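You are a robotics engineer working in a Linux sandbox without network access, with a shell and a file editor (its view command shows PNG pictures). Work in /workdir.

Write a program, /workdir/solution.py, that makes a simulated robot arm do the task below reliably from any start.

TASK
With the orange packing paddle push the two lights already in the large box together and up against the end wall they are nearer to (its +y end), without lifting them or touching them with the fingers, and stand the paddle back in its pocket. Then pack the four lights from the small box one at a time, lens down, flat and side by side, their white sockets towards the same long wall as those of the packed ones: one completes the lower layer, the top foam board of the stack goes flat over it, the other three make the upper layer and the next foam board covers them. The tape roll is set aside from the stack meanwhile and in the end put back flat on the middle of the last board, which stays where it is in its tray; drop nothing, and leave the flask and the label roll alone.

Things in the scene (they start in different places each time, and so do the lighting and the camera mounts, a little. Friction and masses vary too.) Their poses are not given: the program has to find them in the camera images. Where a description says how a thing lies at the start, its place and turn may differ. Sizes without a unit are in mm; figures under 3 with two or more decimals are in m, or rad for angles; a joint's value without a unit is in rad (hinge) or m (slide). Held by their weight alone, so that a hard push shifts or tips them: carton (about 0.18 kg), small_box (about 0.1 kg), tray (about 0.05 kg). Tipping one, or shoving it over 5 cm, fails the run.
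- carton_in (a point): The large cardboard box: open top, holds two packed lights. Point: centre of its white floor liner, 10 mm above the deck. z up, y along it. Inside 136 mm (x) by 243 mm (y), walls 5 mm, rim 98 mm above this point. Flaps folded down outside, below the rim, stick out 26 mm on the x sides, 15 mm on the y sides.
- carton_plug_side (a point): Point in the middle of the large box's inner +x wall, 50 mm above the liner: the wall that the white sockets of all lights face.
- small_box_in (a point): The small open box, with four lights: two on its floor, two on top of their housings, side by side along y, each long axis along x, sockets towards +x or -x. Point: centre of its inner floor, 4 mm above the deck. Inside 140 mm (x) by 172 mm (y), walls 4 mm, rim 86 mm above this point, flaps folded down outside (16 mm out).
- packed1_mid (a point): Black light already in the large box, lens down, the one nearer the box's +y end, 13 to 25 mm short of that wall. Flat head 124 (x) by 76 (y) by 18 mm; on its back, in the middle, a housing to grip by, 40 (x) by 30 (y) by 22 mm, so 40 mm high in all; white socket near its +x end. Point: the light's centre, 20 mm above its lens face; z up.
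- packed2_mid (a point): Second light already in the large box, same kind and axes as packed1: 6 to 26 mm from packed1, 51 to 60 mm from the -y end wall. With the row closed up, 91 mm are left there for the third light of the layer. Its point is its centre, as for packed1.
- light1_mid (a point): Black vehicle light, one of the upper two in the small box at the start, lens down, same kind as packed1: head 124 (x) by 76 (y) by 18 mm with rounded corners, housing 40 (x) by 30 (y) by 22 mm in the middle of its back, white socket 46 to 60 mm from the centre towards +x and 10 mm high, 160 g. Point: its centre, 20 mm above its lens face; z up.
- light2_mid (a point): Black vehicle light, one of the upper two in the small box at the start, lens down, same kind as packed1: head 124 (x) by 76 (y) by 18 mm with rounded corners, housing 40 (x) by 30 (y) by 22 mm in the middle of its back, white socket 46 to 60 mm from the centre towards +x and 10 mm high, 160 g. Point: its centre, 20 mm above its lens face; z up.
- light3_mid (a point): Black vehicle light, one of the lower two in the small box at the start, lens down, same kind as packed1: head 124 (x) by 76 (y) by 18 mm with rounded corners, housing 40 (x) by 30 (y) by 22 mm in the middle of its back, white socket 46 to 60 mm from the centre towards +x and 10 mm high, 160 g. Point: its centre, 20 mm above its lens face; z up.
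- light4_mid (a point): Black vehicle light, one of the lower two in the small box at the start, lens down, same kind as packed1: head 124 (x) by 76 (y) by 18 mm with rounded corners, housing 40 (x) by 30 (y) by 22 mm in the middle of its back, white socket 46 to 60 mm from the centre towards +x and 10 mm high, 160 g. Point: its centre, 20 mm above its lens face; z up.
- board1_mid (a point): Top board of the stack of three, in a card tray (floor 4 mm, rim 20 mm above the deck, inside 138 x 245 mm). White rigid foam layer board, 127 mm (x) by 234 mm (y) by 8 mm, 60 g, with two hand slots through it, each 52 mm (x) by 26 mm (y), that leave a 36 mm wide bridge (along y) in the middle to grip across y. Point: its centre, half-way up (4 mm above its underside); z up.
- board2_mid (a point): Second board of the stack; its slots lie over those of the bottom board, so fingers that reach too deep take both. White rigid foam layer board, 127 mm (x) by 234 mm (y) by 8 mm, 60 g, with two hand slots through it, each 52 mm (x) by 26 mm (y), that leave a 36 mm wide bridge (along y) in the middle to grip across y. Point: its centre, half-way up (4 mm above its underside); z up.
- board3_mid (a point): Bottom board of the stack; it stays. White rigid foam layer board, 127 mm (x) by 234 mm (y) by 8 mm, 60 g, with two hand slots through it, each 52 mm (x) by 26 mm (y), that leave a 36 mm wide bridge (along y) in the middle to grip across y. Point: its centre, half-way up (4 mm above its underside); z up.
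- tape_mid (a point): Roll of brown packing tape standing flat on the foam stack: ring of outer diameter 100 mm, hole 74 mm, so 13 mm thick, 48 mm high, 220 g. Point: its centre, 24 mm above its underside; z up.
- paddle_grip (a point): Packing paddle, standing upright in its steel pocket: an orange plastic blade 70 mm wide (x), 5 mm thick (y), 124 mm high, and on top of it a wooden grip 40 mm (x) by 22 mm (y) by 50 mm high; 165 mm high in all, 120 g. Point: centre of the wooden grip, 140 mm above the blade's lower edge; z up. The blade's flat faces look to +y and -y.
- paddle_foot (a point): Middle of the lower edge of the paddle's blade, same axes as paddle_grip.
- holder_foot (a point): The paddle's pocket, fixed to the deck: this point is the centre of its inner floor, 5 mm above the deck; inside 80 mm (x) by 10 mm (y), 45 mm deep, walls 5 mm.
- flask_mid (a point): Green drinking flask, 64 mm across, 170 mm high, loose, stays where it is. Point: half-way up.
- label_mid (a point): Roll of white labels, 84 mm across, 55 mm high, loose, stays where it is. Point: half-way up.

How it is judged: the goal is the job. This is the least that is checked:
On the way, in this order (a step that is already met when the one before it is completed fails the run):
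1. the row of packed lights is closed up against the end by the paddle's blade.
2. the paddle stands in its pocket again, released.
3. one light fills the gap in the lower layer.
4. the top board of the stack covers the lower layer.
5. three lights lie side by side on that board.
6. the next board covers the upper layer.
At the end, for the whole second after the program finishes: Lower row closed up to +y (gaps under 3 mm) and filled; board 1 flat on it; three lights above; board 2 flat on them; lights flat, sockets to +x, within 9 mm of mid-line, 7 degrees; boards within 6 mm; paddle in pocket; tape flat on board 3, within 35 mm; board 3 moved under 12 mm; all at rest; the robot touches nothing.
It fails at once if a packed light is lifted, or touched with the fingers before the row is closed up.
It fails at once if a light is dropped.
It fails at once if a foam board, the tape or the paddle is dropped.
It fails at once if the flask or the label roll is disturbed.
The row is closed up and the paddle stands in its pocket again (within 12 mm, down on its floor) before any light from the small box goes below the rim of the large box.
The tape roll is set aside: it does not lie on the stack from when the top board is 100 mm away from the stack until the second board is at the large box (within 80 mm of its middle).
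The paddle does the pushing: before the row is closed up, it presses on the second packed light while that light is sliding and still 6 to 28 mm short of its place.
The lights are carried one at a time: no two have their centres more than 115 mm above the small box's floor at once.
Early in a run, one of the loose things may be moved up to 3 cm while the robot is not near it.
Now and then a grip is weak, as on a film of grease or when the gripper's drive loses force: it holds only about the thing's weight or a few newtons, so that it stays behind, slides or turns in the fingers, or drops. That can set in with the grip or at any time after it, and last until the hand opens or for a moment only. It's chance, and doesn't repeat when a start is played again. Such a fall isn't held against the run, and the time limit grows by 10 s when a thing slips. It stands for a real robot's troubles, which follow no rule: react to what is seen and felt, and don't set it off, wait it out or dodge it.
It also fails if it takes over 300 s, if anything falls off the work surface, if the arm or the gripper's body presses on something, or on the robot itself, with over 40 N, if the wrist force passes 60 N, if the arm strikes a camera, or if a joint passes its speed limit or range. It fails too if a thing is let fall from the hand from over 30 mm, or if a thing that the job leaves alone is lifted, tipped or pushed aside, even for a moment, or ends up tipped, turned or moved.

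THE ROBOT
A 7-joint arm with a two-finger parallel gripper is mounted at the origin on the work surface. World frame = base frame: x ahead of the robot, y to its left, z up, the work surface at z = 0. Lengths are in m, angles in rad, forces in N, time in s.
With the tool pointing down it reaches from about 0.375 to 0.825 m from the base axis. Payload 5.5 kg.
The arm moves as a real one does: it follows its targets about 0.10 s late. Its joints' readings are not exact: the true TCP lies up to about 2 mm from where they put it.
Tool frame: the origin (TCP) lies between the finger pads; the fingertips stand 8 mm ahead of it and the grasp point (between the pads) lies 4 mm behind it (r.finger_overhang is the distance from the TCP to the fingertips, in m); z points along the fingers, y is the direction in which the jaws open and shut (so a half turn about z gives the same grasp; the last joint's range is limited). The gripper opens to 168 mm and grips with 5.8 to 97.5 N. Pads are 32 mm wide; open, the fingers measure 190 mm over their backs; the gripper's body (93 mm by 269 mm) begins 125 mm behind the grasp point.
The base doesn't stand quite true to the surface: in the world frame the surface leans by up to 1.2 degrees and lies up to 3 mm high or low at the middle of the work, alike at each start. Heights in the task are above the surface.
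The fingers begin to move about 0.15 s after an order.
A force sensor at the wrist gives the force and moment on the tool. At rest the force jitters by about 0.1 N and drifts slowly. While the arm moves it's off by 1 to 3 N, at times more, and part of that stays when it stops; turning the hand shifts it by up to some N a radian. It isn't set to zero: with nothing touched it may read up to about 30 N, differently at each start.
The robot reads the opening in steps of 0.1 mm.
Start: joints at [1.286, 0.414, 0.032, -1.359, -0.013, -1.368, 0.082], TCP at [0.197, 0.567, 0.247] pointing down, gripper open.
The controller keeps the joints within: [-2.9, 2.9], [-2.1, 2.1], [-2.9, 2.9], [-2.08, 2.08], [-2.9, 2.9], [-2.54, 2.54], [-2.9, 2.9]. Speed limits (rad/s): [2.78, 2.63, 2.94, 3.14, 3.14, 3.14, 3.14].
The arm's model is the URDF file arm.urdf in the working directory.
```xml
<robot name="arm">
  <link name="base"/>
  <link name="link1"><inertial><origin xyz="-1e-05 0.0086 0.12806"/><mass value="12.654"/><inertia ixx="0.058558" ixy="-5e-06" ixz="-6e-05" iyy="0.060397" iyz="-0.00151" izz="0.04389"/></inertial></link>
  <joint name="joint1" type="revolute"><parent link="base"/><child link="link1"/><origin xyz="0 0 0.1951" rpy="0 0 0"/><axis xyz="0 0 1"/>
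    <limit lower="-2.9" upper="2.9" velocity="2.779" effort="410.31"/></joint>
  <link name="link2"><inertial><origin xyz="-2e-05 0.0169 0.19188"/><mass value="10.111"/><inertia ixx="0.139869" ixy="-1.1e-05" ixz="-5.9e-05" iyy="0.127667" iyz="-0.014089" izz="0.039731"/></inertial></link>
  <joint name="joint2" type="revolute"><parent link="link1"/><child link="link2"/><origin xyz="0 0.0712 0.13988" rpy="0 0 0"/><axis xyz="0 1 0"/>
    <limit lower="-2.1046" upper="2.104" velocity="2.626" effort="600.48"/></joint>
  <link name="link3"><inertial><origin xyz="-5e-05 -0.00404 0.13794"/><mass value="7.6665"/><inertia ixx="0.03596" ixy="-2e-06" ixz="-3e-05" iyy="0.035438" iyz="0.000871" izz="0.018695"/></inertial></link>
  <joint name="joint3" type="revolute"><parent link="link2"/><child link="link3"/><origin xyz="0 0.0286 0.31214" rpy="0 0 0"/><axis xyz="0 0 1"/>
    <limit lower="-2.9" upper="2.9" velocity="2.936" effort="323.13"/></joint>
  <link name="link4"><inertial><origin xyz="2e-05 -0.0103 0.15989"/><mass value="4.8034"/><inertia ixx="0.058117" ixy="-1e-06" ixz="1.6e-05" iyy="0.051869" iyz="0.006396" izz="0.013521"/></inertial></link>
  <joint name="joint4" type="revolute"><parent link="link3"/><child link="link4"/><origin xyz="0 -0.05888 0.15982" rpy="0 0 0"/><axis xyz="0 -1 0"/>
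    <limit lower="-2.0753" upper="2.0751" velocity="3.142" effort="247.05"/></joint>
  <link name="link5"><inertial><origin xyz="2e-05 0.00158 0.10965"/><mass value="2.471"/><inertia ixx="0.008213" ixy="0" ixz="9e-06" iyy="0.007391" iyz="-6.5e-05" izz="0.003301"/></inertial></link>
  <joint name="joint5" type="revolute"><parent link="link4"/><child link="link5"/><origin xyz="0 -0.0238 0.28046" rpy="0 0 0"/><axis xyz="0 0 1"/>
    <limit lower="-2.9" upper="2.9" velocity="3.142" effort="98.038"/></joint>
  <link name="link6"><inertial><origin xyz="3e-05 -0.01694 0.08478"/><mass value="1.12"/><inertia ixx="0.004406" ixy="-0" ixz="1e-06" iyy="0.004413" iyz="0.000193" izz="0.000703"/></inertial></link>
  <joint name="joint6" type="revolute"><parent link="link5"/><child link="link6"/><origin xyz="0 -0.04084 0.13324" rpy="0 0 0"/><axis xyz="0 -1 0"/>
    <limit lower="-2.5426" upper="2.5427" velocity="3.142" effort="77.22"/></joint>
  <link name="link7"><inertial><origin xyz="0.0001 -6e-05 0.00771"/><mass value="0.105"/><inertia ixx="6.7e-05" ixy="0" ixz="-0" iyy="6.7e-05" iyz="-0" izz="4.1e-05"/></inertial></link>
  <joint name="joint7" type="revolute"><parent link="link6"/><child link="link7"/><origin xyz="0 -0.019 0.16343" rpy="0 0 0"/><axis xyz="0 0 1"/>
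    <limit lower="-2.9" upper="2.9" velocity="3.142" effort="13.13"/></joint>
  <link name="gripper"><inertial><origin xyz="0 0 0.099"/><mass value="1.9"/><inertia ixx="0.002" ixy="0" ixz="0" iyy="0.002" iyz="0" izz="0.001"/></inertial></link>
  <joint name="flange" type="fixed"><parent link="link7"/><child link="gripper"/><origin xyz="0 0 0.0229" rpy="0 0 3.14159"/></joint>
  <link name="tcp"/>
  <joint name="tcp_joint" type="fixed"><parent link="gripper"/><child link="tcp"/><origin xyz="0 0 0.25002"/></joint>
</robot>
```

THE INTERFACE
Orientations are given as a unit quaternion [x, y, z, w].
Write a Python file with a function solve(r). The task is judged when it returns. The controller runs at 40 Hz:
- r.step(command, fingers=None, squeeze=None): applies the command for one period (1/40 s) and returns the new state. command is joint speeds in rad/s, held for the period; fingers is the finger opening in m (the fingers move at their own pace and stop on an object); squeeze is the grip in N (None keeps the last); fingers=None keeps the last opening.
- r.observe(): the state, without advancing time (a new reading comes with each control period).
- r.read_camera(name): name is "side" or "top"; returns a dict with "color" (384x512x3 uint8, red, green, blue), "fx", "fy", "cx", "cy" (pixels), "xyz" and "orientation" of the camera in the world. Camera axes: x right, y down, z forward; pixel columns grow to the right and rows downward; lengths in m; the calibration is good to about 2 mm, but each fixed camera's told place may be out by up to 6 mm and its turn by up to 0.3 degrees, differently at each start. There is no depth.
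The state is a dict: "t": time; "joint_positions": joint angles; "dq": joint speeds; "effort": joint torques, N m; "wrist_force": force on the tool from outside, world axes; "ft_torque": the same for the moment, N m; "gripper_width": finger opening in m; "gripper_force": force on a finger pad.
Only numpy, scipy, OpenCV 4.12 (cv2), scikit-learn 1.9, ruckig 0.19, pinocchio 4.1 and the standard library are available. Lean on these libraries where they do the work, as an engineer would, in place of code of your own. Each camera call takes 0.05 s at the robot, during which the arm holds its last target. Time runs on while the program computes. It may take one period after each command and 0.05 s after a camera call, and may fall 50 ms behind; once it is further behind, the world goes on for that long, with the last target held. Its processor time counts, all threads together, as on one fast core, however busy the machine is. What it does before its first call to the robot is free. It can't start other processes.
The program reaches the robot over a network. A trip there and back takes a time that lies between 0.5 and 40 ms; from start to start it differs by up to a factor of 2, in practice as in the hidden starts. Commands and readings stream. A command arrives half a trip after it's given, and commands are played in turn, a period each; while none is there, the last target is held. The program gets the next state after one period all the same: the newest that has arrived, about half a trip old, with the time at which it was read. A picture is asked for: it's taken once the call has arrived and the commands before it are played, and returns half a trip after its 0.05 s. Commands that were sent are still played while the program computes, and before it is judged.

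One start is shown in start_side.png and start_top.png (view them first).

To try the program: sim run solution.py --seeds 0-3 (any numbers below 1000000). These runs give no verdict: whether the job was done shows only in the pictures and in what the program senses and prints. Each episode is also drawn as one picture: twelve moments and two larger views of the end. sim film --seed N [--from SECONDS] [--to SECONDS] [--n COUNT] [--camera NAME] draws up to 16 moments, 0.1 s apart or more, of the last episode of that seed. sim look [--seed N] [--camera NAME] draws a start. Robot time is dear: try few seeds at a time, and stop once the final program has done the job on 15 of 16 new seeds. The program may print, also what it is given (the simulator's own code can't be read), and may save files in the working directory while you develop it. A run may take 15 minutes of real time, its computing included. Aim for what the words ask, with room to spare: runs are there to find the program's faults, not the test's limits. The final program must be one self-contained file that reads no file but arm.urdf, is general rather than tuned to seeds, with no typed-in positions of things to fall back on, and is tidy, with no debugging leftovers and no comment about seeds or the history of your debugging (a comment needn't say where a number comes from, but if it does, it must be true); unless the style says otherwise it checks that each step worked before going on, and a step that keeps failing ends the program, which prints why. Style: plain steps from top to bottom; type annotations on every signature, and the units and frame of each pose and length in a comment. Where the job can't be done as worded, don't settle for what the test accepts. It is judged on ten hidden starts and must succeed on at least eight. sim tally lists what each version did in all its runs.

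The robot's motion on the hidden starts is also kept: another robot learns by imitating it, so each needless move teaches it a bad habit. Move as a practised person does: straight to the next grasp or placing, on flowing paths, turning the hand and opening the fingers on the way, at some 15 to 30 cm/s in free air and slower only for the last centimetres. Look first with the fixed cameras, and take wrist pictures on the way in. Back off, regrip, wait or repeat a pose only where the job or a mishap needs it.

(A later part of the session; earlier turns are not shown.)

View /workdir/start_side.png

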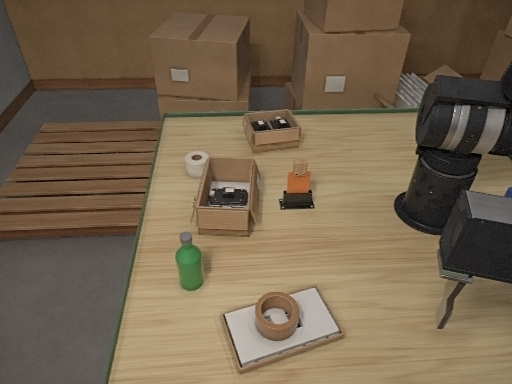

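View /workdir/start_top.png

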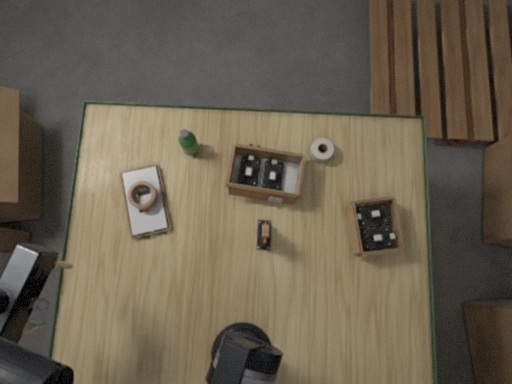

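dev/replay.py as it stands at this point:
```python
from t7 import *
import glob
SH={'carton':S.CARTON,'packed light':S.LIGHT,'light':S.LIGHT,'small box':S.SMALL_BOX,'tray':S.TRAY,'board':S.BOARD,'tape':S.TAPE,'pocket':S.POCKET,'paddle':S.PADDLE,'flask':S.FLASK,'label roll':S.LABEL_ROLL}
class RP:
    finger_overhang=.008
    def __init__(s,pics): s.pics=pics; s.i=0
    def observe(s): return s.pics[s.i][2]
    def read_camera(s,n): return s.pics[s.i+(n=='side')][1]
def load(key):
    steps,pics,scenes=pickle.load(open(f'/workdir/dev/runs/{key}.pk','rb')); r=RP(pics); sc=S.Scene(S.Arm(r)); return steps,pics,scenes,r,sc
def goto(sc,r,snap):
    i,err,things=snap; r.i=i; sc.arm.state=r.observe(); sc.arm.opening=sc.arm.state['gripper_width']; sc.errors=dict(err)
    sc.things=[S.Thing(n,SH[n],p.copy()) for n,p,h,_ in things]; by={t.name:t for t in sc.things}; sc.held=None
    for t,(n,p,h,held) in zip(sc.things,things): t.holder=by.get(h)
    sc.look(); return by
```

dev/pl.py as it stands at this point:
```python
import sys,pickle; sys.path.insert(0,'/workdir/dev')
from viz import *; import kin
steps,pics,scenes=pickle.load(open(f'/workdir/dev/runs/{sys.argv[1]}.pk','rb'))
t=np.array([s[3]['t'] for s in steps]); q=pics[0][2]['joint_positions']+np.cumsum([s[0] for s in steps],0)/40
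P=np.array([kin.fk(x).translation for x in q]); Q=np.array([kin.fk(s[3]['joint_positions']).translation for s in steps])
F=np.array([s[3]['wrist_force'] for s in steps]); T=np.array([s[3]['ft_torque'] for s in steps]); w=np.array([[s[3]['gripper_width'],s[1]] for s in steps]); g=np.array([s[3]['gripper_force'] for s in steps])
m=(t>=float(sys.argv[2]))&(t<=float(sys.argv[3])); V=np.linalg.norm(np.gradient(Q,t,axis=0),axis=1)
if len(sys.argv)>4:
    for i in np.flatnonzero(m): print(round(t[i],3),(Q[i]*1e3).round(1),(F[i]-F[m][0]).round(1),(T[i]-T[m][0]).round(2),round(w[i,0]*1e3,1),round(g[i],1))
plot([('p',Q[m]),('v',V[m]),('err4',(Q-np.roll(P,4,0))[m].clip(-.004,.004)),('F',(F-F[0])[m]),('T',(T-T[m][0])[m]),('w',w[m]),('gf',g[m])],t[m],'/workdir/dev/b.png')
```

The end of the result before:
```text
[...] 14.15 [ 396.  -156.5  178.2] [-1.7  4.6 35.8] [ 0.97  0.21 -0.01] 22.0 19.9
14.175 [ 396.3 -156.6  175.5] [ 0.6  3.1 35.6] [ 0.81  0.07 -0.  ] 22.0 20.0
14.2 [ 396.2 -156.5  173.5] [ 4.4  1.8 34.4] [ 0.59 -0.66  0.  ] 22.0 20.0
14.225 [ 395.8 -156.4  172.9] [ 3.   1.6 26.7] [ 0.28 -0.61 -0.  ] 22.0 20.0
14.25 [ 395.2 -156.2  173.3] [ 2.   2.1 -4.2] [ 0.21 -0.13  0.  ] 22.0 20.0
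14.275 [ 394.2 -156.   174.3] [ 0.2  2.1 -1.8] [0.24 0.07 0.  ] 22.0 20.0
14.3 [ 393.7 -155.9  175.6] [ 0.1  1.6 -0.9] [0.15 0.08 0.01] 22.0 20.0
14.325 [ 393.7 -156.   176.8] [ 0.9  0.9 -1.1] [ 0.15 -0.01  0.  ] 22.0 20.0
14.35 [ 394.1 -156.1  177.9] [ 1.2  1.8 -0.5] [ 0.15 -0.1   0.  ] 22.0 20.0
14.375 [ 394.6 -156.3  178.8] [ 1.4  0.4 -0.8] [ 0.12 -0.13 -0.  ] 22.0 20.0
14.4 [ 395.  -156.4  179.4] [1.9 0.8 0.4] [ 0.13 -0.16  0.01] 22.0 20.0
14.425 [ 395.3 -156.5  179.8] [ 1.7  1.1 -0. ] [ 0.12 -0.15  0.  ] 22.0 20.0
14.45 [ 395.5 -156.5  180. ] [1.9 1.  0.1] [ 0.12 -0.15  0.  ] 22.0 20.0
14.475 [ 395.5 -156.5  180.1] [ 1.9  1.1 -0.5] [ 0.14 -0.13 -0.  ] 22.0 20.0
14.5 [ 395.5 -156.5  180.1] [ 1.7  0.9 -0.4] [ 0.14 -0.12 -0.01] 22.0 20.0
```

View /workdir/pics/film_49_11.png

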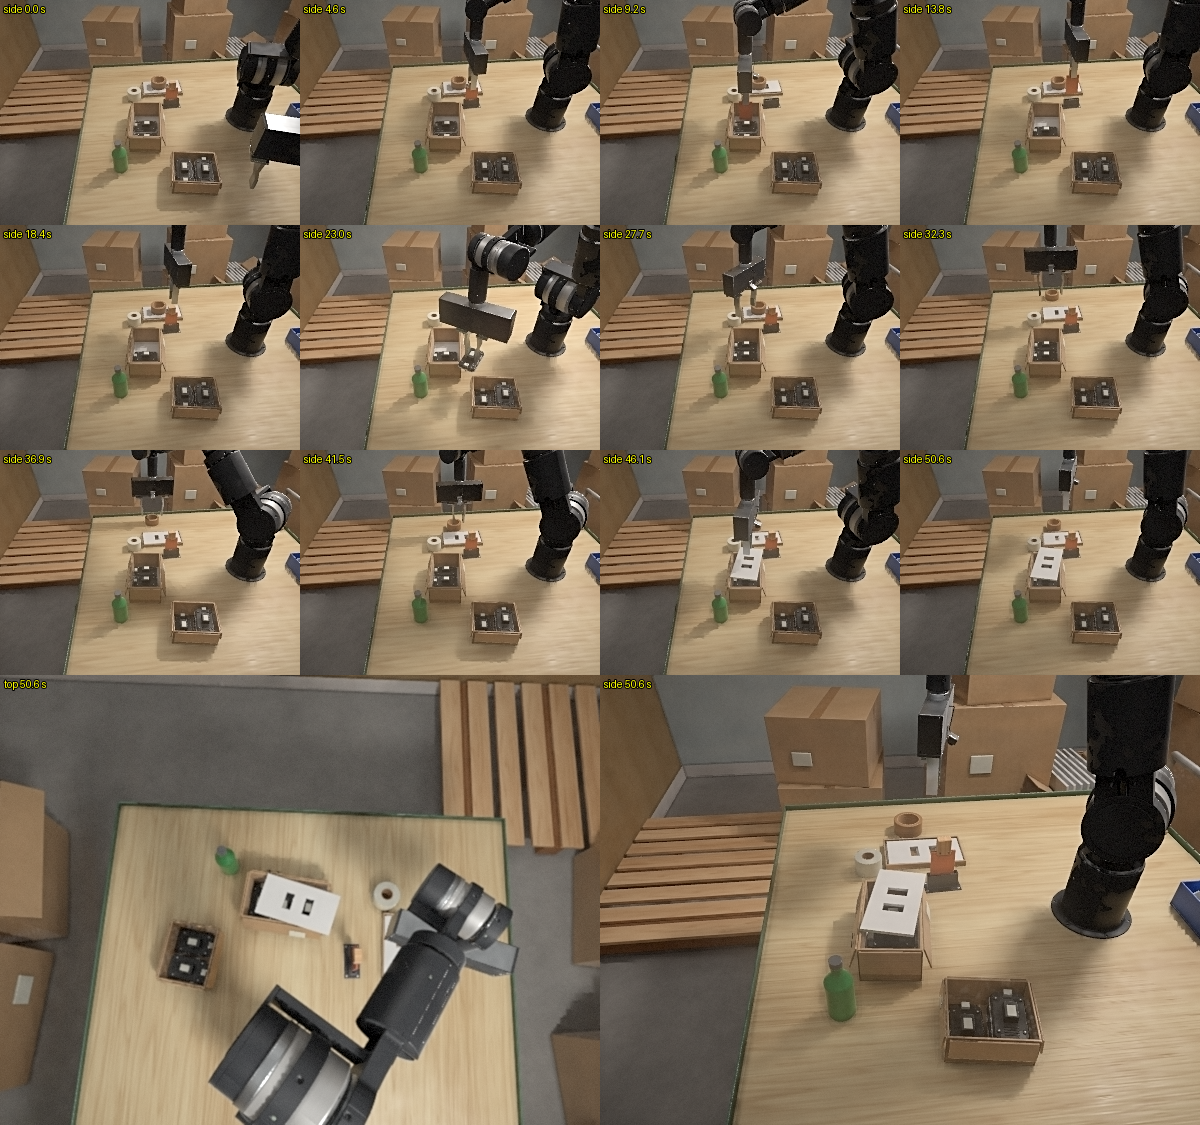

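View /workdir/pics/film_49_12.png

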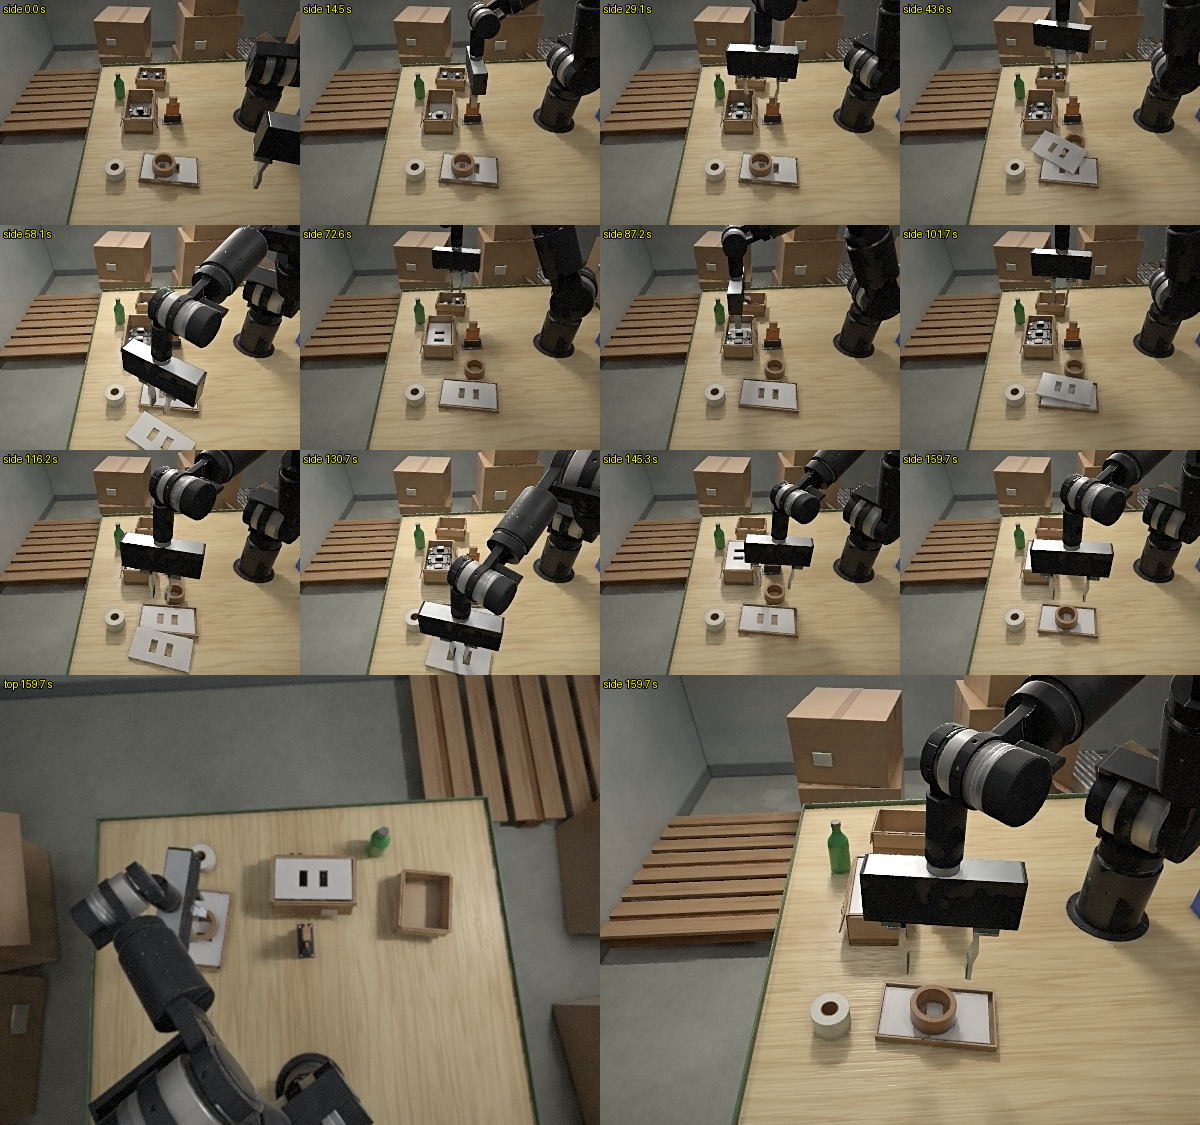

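```bash
cd /workdir/dev; export OMP_NUM_THREADS=1; grep -e ' hand ' -e calib -e pocket -e 'pair p' runs/27027.txt | head -22 | cut -c1-200; cat > c11.py <<'E'
from replay import *
for f in sorted(glob.glob('/workdir/dev/runs/*.pk'),key=os.path.getmtime):
    key=int(os.path.basename(f)[:-3]); steps,pics,scenes,r,sc=load(key); a=sc.arm
    g=[i for i,s in enumerate(steps) if s[3]['gripper_force']>10 and abs(s[3]['gripper_width']-.022)<.002 and s[3]['t']<20]
    if not g or len(scenes)<4: continue
    a.state=steps[g[0]][3]; p0=a.measured(); F=lambda i:np.array(steps[i][3]['wrist_force']); T=lambda i:np.array(steps[i][3]['ft_torque'])
    pk=[[p for n,p,h,_ in s[2] if n=='pocket'][0] for s in scenes]
    R=S.turn(p0[3])
    P=[]
    for i in g[:40]: a.state=steps[i][3]; P.append(a.measured()[2]-p0[2])
    lift=[i for i,z in zip(g,P) if z<.05]
    print(key,*[(S.relative(p,p0)[:2]*1e3).round(1) for p in (pk[0],pk[1],pk[2],pk[-1])],'F',((F(g[0]+1)-F(g[0]-12))@R).round(1),'T',((T(g[0]+1)-T(g[0]-12))@R).round(2),'maxFy',np.abs([((F(i)-F(g[0]-12))@R)[1] for i in lift]).max().round(1))
E
python3 c11.py
```

```text
  0.00   pair packed light ['top', 'side'] [12.6 -4.3  0.1] [0.6 0.6 0.6] [0.8 1.1 0.9]
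  0.00   pair pocket ['top', 'side'] [12.9 -2.5  1.3] [0.6 0.6 0.6] [0.9 1.4 1.2]
  0.00   pair paddle ['top', 'side'] [14.6 -3.6  2.4] [0.6 0.7 1.1] [0.9 1.4 2. ]
  0.00 locate pocket {'top': [1.19, 0.97], 'side': [2.08, 0.76]} nan [ 390.2 -155.3    0.     2.1] [('paddle', nan, [-0.8, 1.2, 5.0, -1.5])]
  0.00 hand side [ 0.1 -4.7  0.  -0.6] [0.5 0.4 0.2] 0.29 0.83
  0.00 calib [ 3.48 -0.34 -0.82 -0.   -0.22 -0.01 -0.64  2.91 -2.43 -0.07  0.06 -0.13] [-9.1  0.5]
  5.21 hand top [ 4.1 -0.3  0.   0.3] [0.5 0.4 0.2] 0.32 0.81
  5.21 hand side [ 3.4  0.2  0.  -0. ] [0.8 1.6 0.5] 0.84 0.69
  5.21 calib [ 1.05  0.4  -2.79 -0.03 -0.19 -0.17 -0.91  0.83 -4.89 -0.11  0.14 -0.28] [4.5 0.5]
  5.97   pair packed light ['top', 'side'] [ 0.5 -0.2 -0.5] [0.6 0.6 0.6] [0.8 1.1 0.9]
 11.20 hand top [-1.3  0.5  0.   0.7] [0.5 0.5 0.2] 0.42 0.87
 11.20 hand side [0.2 5.6 0.  0.1] [0.7 1.2 0.4] 0.71 0.73
 11.20 calib [ 1.5   0.96 -2.03 -0.05 -0.2  -0.3   0.22  0.36 -2.13 -0.05  0.   -0.41] [-0.3  0.8]
 14.45 PRINT paddle: the hand met something
 17.18   pair packed light ['top', 'side'] [ 0.7  1.2 -1. ] [0.6 0.6 0.6] [0.7 1.  0.9]
 21.34 hand top [-1.1  0.1  0.   0.3] [0.5 0.5 0.2] 0.56 0.87
 21.34 hand side [ 1.2 -1.4  0.  -0. ] [0.5 0.7 0.3] 0.92 0
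 21.34 calib [ 3.08  0.64 -2.22 -0.03 -0.13 -0.31 -0.94  0.48 -3.01 -0.07 -0.   -0.36] [ 0.3 -0.2]
 21.34   pair packed light ['top', 'side'] [ 0.8  1.4 -2.1] [0.6 0.6 0.6] [0.7 1.  0.9]
 29.58 hand side [-0.1  1.8  0.   0.2] [0.9 1.8 0.6] 0.98 0
 29.58 calib [ 2.92  0.98 -2.08 -0.05 -0.14 -0.31 -1.    0.68 -3.11 -0.09 -0.01 -0.36] [-0.1  0.2]
 29.58   pair packed light ['top', 'side'] [ 0.8  0.  -0.4] [0.6 0.6 0.6] [0.7 1.  0.9]
27469 [8.  0.3] [0.7 0.2] [0.5 0.3] [1.6 0.4] F [ 0.4 -0.1  1. ] T [-0.03 -0.02  0.  ] maxFy 2.1
26321 [1.7 2.3] [ 0.7 -0.2] [0.6 0.1] [1.  0.1] F [-0.5  0.5  3. ] T [ 0.23 -0.08  0.02] maxFy 1.2
28053 [2.1 0.4] [-0.4 -0.6] [-0.2 -0.6] [ 1.5 -0.7] F [-0.1  0.1 -1.3] T [-0.01  0.04  0.  ] maxFy 1.5
26430 [1.9 1. ] [ 1.2 -0.6] [ 2.2 -1. ] [ 2.9 -0.8] F [-0.1  0.  -0.8] T [-0.02  0.03  0.  ] maxFy 1.4
28773 [0.7 0.4] [-1.1  0. ] [-1.1 -0.4] [ 0.4 -0.3] F [-0.   0.1 -0.6] T [ 0.01  0.02 -0.  ] maxFy 1.8
27308 [ 0.5 -0. ] [1.3 0.5] [0.4 0.2] [ 0.6 -0.2] F [-0.   0.4 -2.1] T [-0.01 -0.01 -0.  ] maxFy 1.9
30027 [ 1.7 -0.3] [ 3.  -0.3] [ 2.3 -0.5] [ 3.5 -0.3] F [-0.5 -0.4 -1.4] T [-0.    0.01 -0.01] maxFy 0.8
27362 [2.6 1.8] [ 0.  -0.4] [ 0.6 -0.8] [ 0.5 -0.6] F [-0.9  1.  -1.3] T [ 0.02 -0.02 -0.  ] maxFy 1.8
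25987 [0.4 0. ] [-0.6 -1. ] [-1.2 -1.2] [-2.1 -1.7] F [ 0.2  0.9 -0.5] T [ 0.11  0.   -0.  ] maxFy 1.5
29513 [ 0.9 -2.1] [ 0.5 -0.1] [ 1.5 -0.6] [ 2.3 -0.4] F [ 0.1 -0.   4.3] T [0.04 0.01 0.01] maxFy 1.2
27027 [ 4.8 -0.5] [ 0.9 -0.4] [ 1.3 -0.7] [ 1.4 -0.7] F [-0.1  0.8 -0.5] T [-0.    0.02  0.01] maxFy 5.0
30011 [ 0.3 -0.2] [ 0.6 -0.7] [ 1.  -1.1] [ 2.5 -1.9] F [ 0.  -0.1  1.8] T [ 0.06 -0.   -0.  ] maxFy 2.0
28274 [1.6 0.2] [-0.4 -0.2] [-0.7 -0.3] [-0.1 -1.1] F [-0.4  0.2 -1.3] T [-0.05  0.02  0.01] maxFy 1.4
```

```bash
cd /workdir/dev; export OMP_NUM_THREADS=1; python3 pl.py 27027 5.9 7.3 p;  python3 pl.py 27027 15.6 17.3 p | awk 'NR%2'
```

```text
5.917 [ 395.5 -154.6  133.4] [0. 0. 0.] [0. 0. 0.] 54.0 0.0
5.942 [ 395.6 -154.6  133.6] [-0.2 -0.2  0.1] [ 0.    0.01 -0.  ] 52.4 0.0
5.967 [ 395.6 -154.6  133.7] [-0.3 -0.  -0.1] [-0.    0.01 -0.01] 49.3 0.0
6.2 [ 395.5 -155.1  133.9] [-0.9  0.4 -0.9] [0.02 0.03 0.01] 22.0 19.9
6.225 [ 395.5 -155.2  133.9] [-0.4  0.3 -1.5] [-0.    0.01  0.01] 22.0 19.9
6.25 [ 395.5 -155.3  133.9] [-0.4  0.3 -1.3] [0.01 0.01 0.  ] 22.0 19.9
6.275 [ 395.4 -155.4  133.9] [-0.5  0.1 -1. ] [0.01 0.02 0.  ] 22.0 19.9
6.3 [ 395.4 -155.4  134. ] [-0.6  0.2 -1.4] [0.   0.01 0.01] 22.0 19.9
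6.325 [ 395.4 -155.5  133.9] [-0.6  0.1 -1.3] [ 0.01  0.02 -0.  ] 22.0 19.9
6.35 [ 395.4 -155.5  134. ] [-0.9  0.1 -1.5] [0.   0.02 0.  ] 22.0 19.9
6.375 [ 395.4 -155.6  134. ] [-1.1  0.1 -1.4] [0.01 0.02 0.  ] 22.0 19.9
6.4 [ 395.4 -155.6  134.1] [-0.6  0.3 -1.5] [0.01 0.02 0.  ] 22.0 19.9
6.425 [ 395.5 -155.7  134.3] [-0.6  0.5 -1.9] [ 0.01  0.02 -0.01] 22.0 19.9
6.45 [ 395.6 -155.7  134.6] [-0.6  0.2 -2.4] [ 0.06 -0.04  0.  ] 22.0 19.9
6.475 [ 395.4 -155.7  135.2] [-0.6  0.7 -3.4] [ 0.03 -0.07  0.01] 22.0 19.9
6.5 [ 394.9 -155.6  136.2] [-1.6  0.7 -3.9] [ 0.01 -0.    0.01] 22.0 19.9
6.525 [ 394.4 -155.5  137.7] [-1.9  0.8 -3.9] [0.02 0.07 0.01] 22.0 19.9
6.55 [ 394.  -155.5  139.8] [-1.4  1.1 -3.4] [0.03 0.08 0.  ] 22.0 19.9
6.575 [ 393.8 -155.5  142.5] [-0.9  0.3 -3.7] [ 0.03  0.08 -0.  ] 22.0 19.9
6.6 [ 393.9 -155.6  145.7] [-1.4  1.3 -3.2] [0.02 0.07 0.  ] 22.0 19.9
6.625 [ 394.2 -155.7  149.3] [-1.4  2.1 -3.8] [0.01 0.03 0.01] 22.0 19.9
6.65 [ 394.5 -155.9  153.3] [-0.1  1.5 -2.9] [0.2  0.01 0.02] 22.0 19.9
6.675 [ 394.8 -156.   157.6] [-0.3  1.6 -3.7] [0.62 0.02 0.05] 22.0 20.0
6.7 [ 395.  -156.1  162.3] [-0.2  3.3 -4.7] [0.91 0.05 0.07] 22.0 20.0
6.725 [ 395.2 -156.3  167.1] [ 0.6  4.2 -2.9] [1.15 0.07 0.09] 22.0 20.0
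6.75 [ 395.4 -156.4  172.1] [-0.7  4.4 -1.2] [1.34 0.07 0.11] 22.0 20.1
6.775 [ 395.6 -156.4  177.1] [ 0.1  4.2 -2.6] [1.36 0.09 0.11] 22.0 20.1
6.8 [ 395.8 -156.6  182.3] [-0.1  1.2 -3. ] [ 0.11  0.01 -0.01] 22.0 20.0
6.825 [ 396.1 -156.7  187.4] [ 0.8  2.4 -2.1] [ 0.06 -0.03  0.01] 22.0 19.9
6.85 [ 396.4 -156.8  192.6] [-1.   0.8 -1.3] [-0.01  0.03  0.01] 22.0 19.9
6.875 [ 396.6 -156.9  197.8] [-0.4  1.3 -1.1] [0.01 0.03 0.  ] 22.0 19.9
6.9 [ 396.8 -157.1  202.9] [ 0.4 -0.6 -0.5] [0.03 0.04 0.  ] 22.0 19.9
6.925 [ 397.1 -157.2  208. ] [ 0.5 -1.5 -0.2] [0.02 0.06 0.  ] 22.0 19.9
6.95 [ 397.4 -157.3  213. ] [-0.1 -0.8 -1.4] [-0.07  0.12  0.01] 22.0 19.9
6.975 [ 398.  -157.2  218.1] [-0.1 -1.5 -1.4] [-0.08  0.14 -0.  ] 22.0 19.9
7.0 [ 398.9 -156.8  223.1] [-1.6 -0.5 -1.3] [-0.12  0.16  0.  ] 22.0 19.9
7.025 [ 400.1 -156.1  228.2] [-2.2 -0.5 -1.2] [-0.11  0.17  0.01] 22.0 19.9
7.05 [ 401.7 -155.   233.2] [-2.1 -0.6 -1.5] [-0.11  0.18  0.01] 22.0 19.9
7.075 [ 403.7 -153.6  238.2] [-2.4 -0.3 -1.2] [-0.11  0.18 -0.  ] 22.0 19.9
7.1 [ 406.1 -151.9  243.2] [-3.  -1.4 -1. ] [-0.11  0.18  0.  ] 22.0 19.9
7.125 [ 409.  -149.9  248.3] [-3.   0.3 -1.6] [-0.1   0.19 -0.  ] 22.0 19.9
7.15 [ 412.2 -147.6  253.5] [-2.2 -0.1 -0.8] [-0.1   0.19 -0.  ] 22.0 19.9
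7.175 [ 415.9 -145.   258.5] [-3.8 -0.7 -0.2] [-0.1   0.18  0.  ] 22.0 19.9
7.2 [ 419.9 -142.   263.3] [-1.6 -1.2 -0.3] [-0.09  0.19  0.  ] 22.0 19.9
7.225 [ 424.4 -138.8  267.8] [-2.  -0.4 -0.6] [-0.09  0.18 -0.01] 22.0 19.9
7.25 [ 429.1 -135.3  271.8] [-0.7  0.1  0.5] [-0.08  0.16 -0.  ] 22.0 19.9
7.275 [ 434.  -131.5  275.3] [-1.   0.6  0.3] [-0.07  0.14 -0.  ] 22.0 19.9
7.3 [ 439.2 -127.5  278.3] [-2.  -1.8 -0.3] [-0.05  0.12 -0.  ] 22.0 19.9
15.6 [ 396.8 -153.2  174. ] [0. 0. 0.] [0. 0. 0.] 22.0 20.0
15.65 [ 396.8 -153.2  168.1] [ 1.   0.2 -0.1] [0.   0.01 0.  ] 22.0 20.0
15.7 [ 396.7 -153.2  162.4] [-0.2 -0.8 -0.5] [ 0.   -0.01  0.  ] 22.0 20.0
15.75 [ 396.5 -153.2  157.1] [-0.9 -1.8 -0.7] [ 0.   -0.02  0.  ] 22.0 20.0
15.8 [ 396.2 -153.1  152.7] [-0.5 -1.  -1.3] [0.01 0.   0.  ] 22.0 20.0
15.85 [ 396.  -153.1  149.6] [-1.1 -1.  -1. ] [ 0.01  0.02 -0.01] 22.0 20.0
15.9 [ 396.2 -153.1  147.7] [-1.  -1.2 -1.5] [0.01 0.02 0.01] 22.0 20.0
15.95 [ 396.7 -153.3  146.6] [ 0.4 -0.5 -0.9] [0.   0.   0.01] 22.0 20.0
16.0 [ 397.3 -153.5  145.9] [ 0.3 -0.6 -1. ] [-0.   -0.01  0.01] 22.0 20.0
16.05 [ 397.7 -153.6  145. ] [-0.2 -0.3 -0.4] [-0.   -0.01  0.01] 22.0 20.0
16.1 [ 397.8 -153.6  144. ] [-0.  -0.  -1.1] [ 0.   -0.01  0.  ] 22.0 20.0
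16.15 [ 397.7 -153.6  142.8] [-0.2 -0.8 -0.6] [0.01 0.   0.  ] 22.0 20.0
16.2 [ 397.6 -153.5  141.5] [-0.4 -0.7 -0.4] [0.01 0.01 0.  ] 22.0 20.0
16.25 [ 397.5 -153.5  140.1] [ 0.  -1.2 -1.3] [0.   0.01 0.  ] 22.0 20.0
16.3 [ 397.4 -153.5  138.7] [-0.3 -1.3 -0.5] [ 0.01 -0.    0.  ] 22.0 20.0
16.35 [ 397.3 -153.5  137.4] [ 0.4 -1.  -0.2] [ 0.   -0.01 -0.  ] 22.0 20.0
16.4 [ 397.1 -153.4  136.3] [-0.1 -0.5 -1.4] [0.   0.01 0.  ] 22.0 20.0
16.45 [ 397.  -153.4  135.5] [-0.6 -0.4 -1.3] [0.01 0.02 0.01] 22.0 20.0
16.5 [ 397.  -153.4  135. ] [-0.6 -1.1 -0.9] [0.01 0.02 0.01] 22.0 20.0
16.55 [ 397.1 -153.4  134.7] [-0.3 -1.1 -0.9] [0.01 0.   0.  ] 22.0 20.0
16.6 [ 397.2 -153.5  134.5] [-0.5 -0.9 -0.8] [-0. -0.  0.] 22.0 20.0
16.65 [ 397.3 -153.5  134.3] [-0.5 -0.9 -1. ] [0.01 0.   0.01] 22.0 20.0
16.7 [ 397.3 -153.5  134. ] [-0.6 -0.7 -0.5] [0.   0.   0.01] 22.0 20.0
16.75 [ 397.3 -153.5  133.6] [-0.6 -0.9 -0.9] [0.01 0.01 0.01] 22.0 20.0
16.8 [ 397.2 -153.5  133.2] [-0.5 -1.1 -1.2] [ 0.    0.01 -0.  ] 22.0 20.0
16.85 [ 397.2 -153.5  132.9] [-0.6 -0.5 -0.6] [0.   0.01 0.01] 22.0 20.0
16.9 [ 397.2 -153.5  132.5] [-0.4 -0.3 -0.7] [0.   0.   0.01] 22.0 20.0
16.95 [ 397.2 -153.5  132.1] [-0.6 -0.7 -1.1] [0.01 0.   0.01] 22.0 20.0
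17.0 [ 397.1 -153.5  131.7] [-0.4 -0.5 -1. ] [0.01 0.01 0.  ] 22.0 20.0
17.05 [ 397.1 -153.5  131.4] [-0.6 -0.8 -0.8] [0.   0.   0.01] 22.0 20.0
17.1 [ 397.1 -153.5  131.1] [-0.6 -1.  -1. ] [0.01 0.   0.  ] 22.0 20.0
17.15 [ 397.  -153.4  130.9] [-0.4 -1.1 -0.9] [0.01 0.01 0.  ] 22.0 20.0
```

```bash
cd /workdir/dev; export OMP_NUM_THREADS=1; cat > c12.py <<'E'
from replay import *
for f in sorted(glob.glob('/workdir/dev/runs/*.pk'),key=os.path.getmtime)[3:]:
    key=int(os.path.basename(f)[:-3]); steps,pics,scenes,r,sc=load(key); a=sc.arm; out=[]
    for k in range(4,len(scenes)-1):
        if len({len(scenes[k+d][2]) for d in(-1,0,1)})>1: continue
        for i,(n,p,h,held) in enumerate(scenes[k][2]):
            if n=='light' and h=='carton' and scenes[k-1][2][i][2]=='small box' and scenes[k-1][2][i][3] and scenes[k+1][2][i][0]==n:
                a.state=pics[scenes[k][0]][2]; m=a.measured(); d=S.relative(scenes[k+1][2][i][1],m)
                if abs(d[1])<.005: out.append((round(np.degrees(m[3])),(d[:2]*1e3).round(1).tolist(),round(np.degrees(S.wrap(d[3],np.pi)),1)))
    print(key,pics[0][1]['xyz'].round(3) if hasattr(pics[0][1]['xyz'],'round') else pics[0][1]['xyz'],out)
for f in sorted(glob.glob('dev/cap/*.pk')):
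    L=[]; S.LOG=lambda *a:L.append(a)
    sc=S.Scene(S.Arm(Fake(pickle.load(open(f,'rb'))))); k=S.survey(sc); o=[]
    for n,v in sc.views.items():
        S.snap(v,sc.things,[k.pocket,k.paddle],.01); S.refine(v,sc.things,[k.pocket,k.paddle],10); d=S.relative(k.paddle.pose,k.pocket.pose); s=np.sign(np.cos(k.pocket.pose[3])); o.append((d*(1e3*s,1e3*s,0,57.3)).round(1)[[0,1,3]])
    print(f[8:],(k.pocket.pose*(1e3,1e3,0,57.3)).round(),*o)
E
python3 c12.py
```

```text
26430 [0.264 0.001 1.465] []
28773 [0.288 0.015 1.467] []
27308 [0.273 0.026 1.452] []
30027 [0.3   0.    1.454] []
27362 [0.274 0.014 1.466] []
25987 [0.26  0.005 1.445] []
29513 [0.295 0.023 1.457] []
27027 [0.27  0.006 1.472] []
30011 [0.3   0.005 1.471] []
28274 [0.283 0.021 1.454] []
s0.pk [ 415. -158.    0.   -7.] [-1.2  0.7  0.4] [0.4 1.5 1.1]
s1.pk [420. -18.   0.   6.] [ 0.5  1.  -0.1] [-0.  -0.7  1.9]
s10.pk [412. 161.   0. 174.] [-0.5 -1.1  0.6] [ 0.8 -0.5 -0.2]
s11.pk [ 399. -154.    0.    4.] [-1.1  1.2 -0.7] [ 0.9 -0.2 -2.3]
s12.pk [452. -13.   0.  -0.] [ 0.3 -0.9 -0.8] [ 1.  -0.5 -1.6]
s13.pk [430.  73.   0.   0.] [-1.6 -0.2 -0.8] [-1.2 -2.3  2.9]
s14.pk [445.  30.   0.  -5.] [ 1.7 -0.2 -0.2] [1.1 0.  3.4]
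s15.pk [ 397. -171.    0.   -2.] [ 2.4 -0.  -0.3] [ 0.9 -0.7 -2.1]
s16.pk [403. 134.   0.   3.] [-1.2 -3.3  1.6] [-0.7 -0.4  0.2]
s17.pk [412. 134.   0.   1.] [-0.5  1.4  1.2] [-0.6 -1.5  3.6]
s18.pk [393. 156.   0.   4.] [-1.4 -1.7  0.2] [-0.7 -0.1  1.6]
s19.pk [412. 122.   0.   0.] [-0.  -2.6 -0.2] [ 0.6 -2.8 -1. ]
s2.pk [432.  56.   0.  -4.] [ 1.4 -0.   0.1] [ 0.4  1.5 -0.1]
s20.pk [ 400. -155.    0.    6.] [-1.5  0.3 -0.3] [-0.1 -0.2 -0.2]
s21.pk [411. 177.   0.  -5.] [ 0.4 -0.3 -0.9] [-0.  -0.5  1.9]
s22.pk [429.   9.   0.   0.] [ 0.2  0.  -1.3] [ 0.5 -1.3  1.4]
s23.pk [ 391. -155.    0.   -2.] [-1.6  0.8 -0.6] [-1.  -1.1  3.3]
s3.pk [431.  57.   0.   8.] [-0.9  0.8 -0.6] [-1.  -3.7 -0.3]
s4.pk [405. 129.   0.   9.] [-1.  -2.  -0.6] [0.2 0.4 2. ]
s5.pk [412. 186.   0.  -2.] [-0.6  0.4  0.3] [-0.4  1.1  1.9]
s6.pk [471.  17.   0.   8.] [ 0.5  0.1 -0.6] [0.6 0.4 5. ]
s7.pk [396. 149.   0. 172.] [-2.3 -0.5 -1.2] [-1.3 -1.  -0.4]
s8.pk [403. 153.   0. 177.] [0.5 0.5 1.7] [ 0.3 -0.   3.1]
s9.pk [405. 131.   0.  -5.] [-0.1 -1.6  0.5] [ 0.7 -1.5 -0.1]
```

```bash
cd /workdir/dev; export OMP_NUM_THREADS=1; sed -i "s/and scenes\[k-1\]\[2\]\[i\]\[2\]=='small box' //; /^for f in sorted(glob.glob('dev\/cap/,\$d" c12.py; python3 c12.py
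```

```text
26430 [0.264 0.001 1.465] [(-6, [-2.1, -1.2], 0.1), (-6, [2.2, -0.8], 0.0), (-7, [-1.6, -1.1], -0.0), (-7, [1.8, -1.6], 0.1)]
28773 [0.288 0.015 1.467] [(2, [-3.5, -1.1], -0.3), (1, [3.6, -0.8], 0.7), (1, [1.8, -0.4], 0.1), (1, [-1.1, -0.5], -0.5)]
27308 [0.273 0.026 1.452] [(-3, [-1.0, -0.0], -0.0), (-3, [-0.0, -0.2], 0.5), (-3, [-0.6, -0.1], -0.1), (-3, [-0.3, -0.5], 0.2)]
30027 [0.3   0.    1.454] [(-2, [1.0, -0.8], -0.7), (-2, [-0.4, -0.5], 0.3), (-2, [0.8, -0.9], 0.0)]
27362 [0.274 0.014 1.466] []
25987 [0.26  0.005 1.445] [(-4, [0.7, -0.6], -0.3)]
29513 [0.295 0.023 1.457] [(4, [-0.0, -1.6], 0.4), (4, [-0.2, -1.1], -0.3)]
27027 [0.27  0.006 1.472] []
30011 [0.3   0.005 1.471] [(-5, [2.6, -0.2], 0.4), (-6, [-0.0, 0.2], -0.1)]
28274 [0.283 0.021 1.454] [(-4, [2.3, 0.1], 0.3), (-5, [2.1, -0.6], 0.2)]
```

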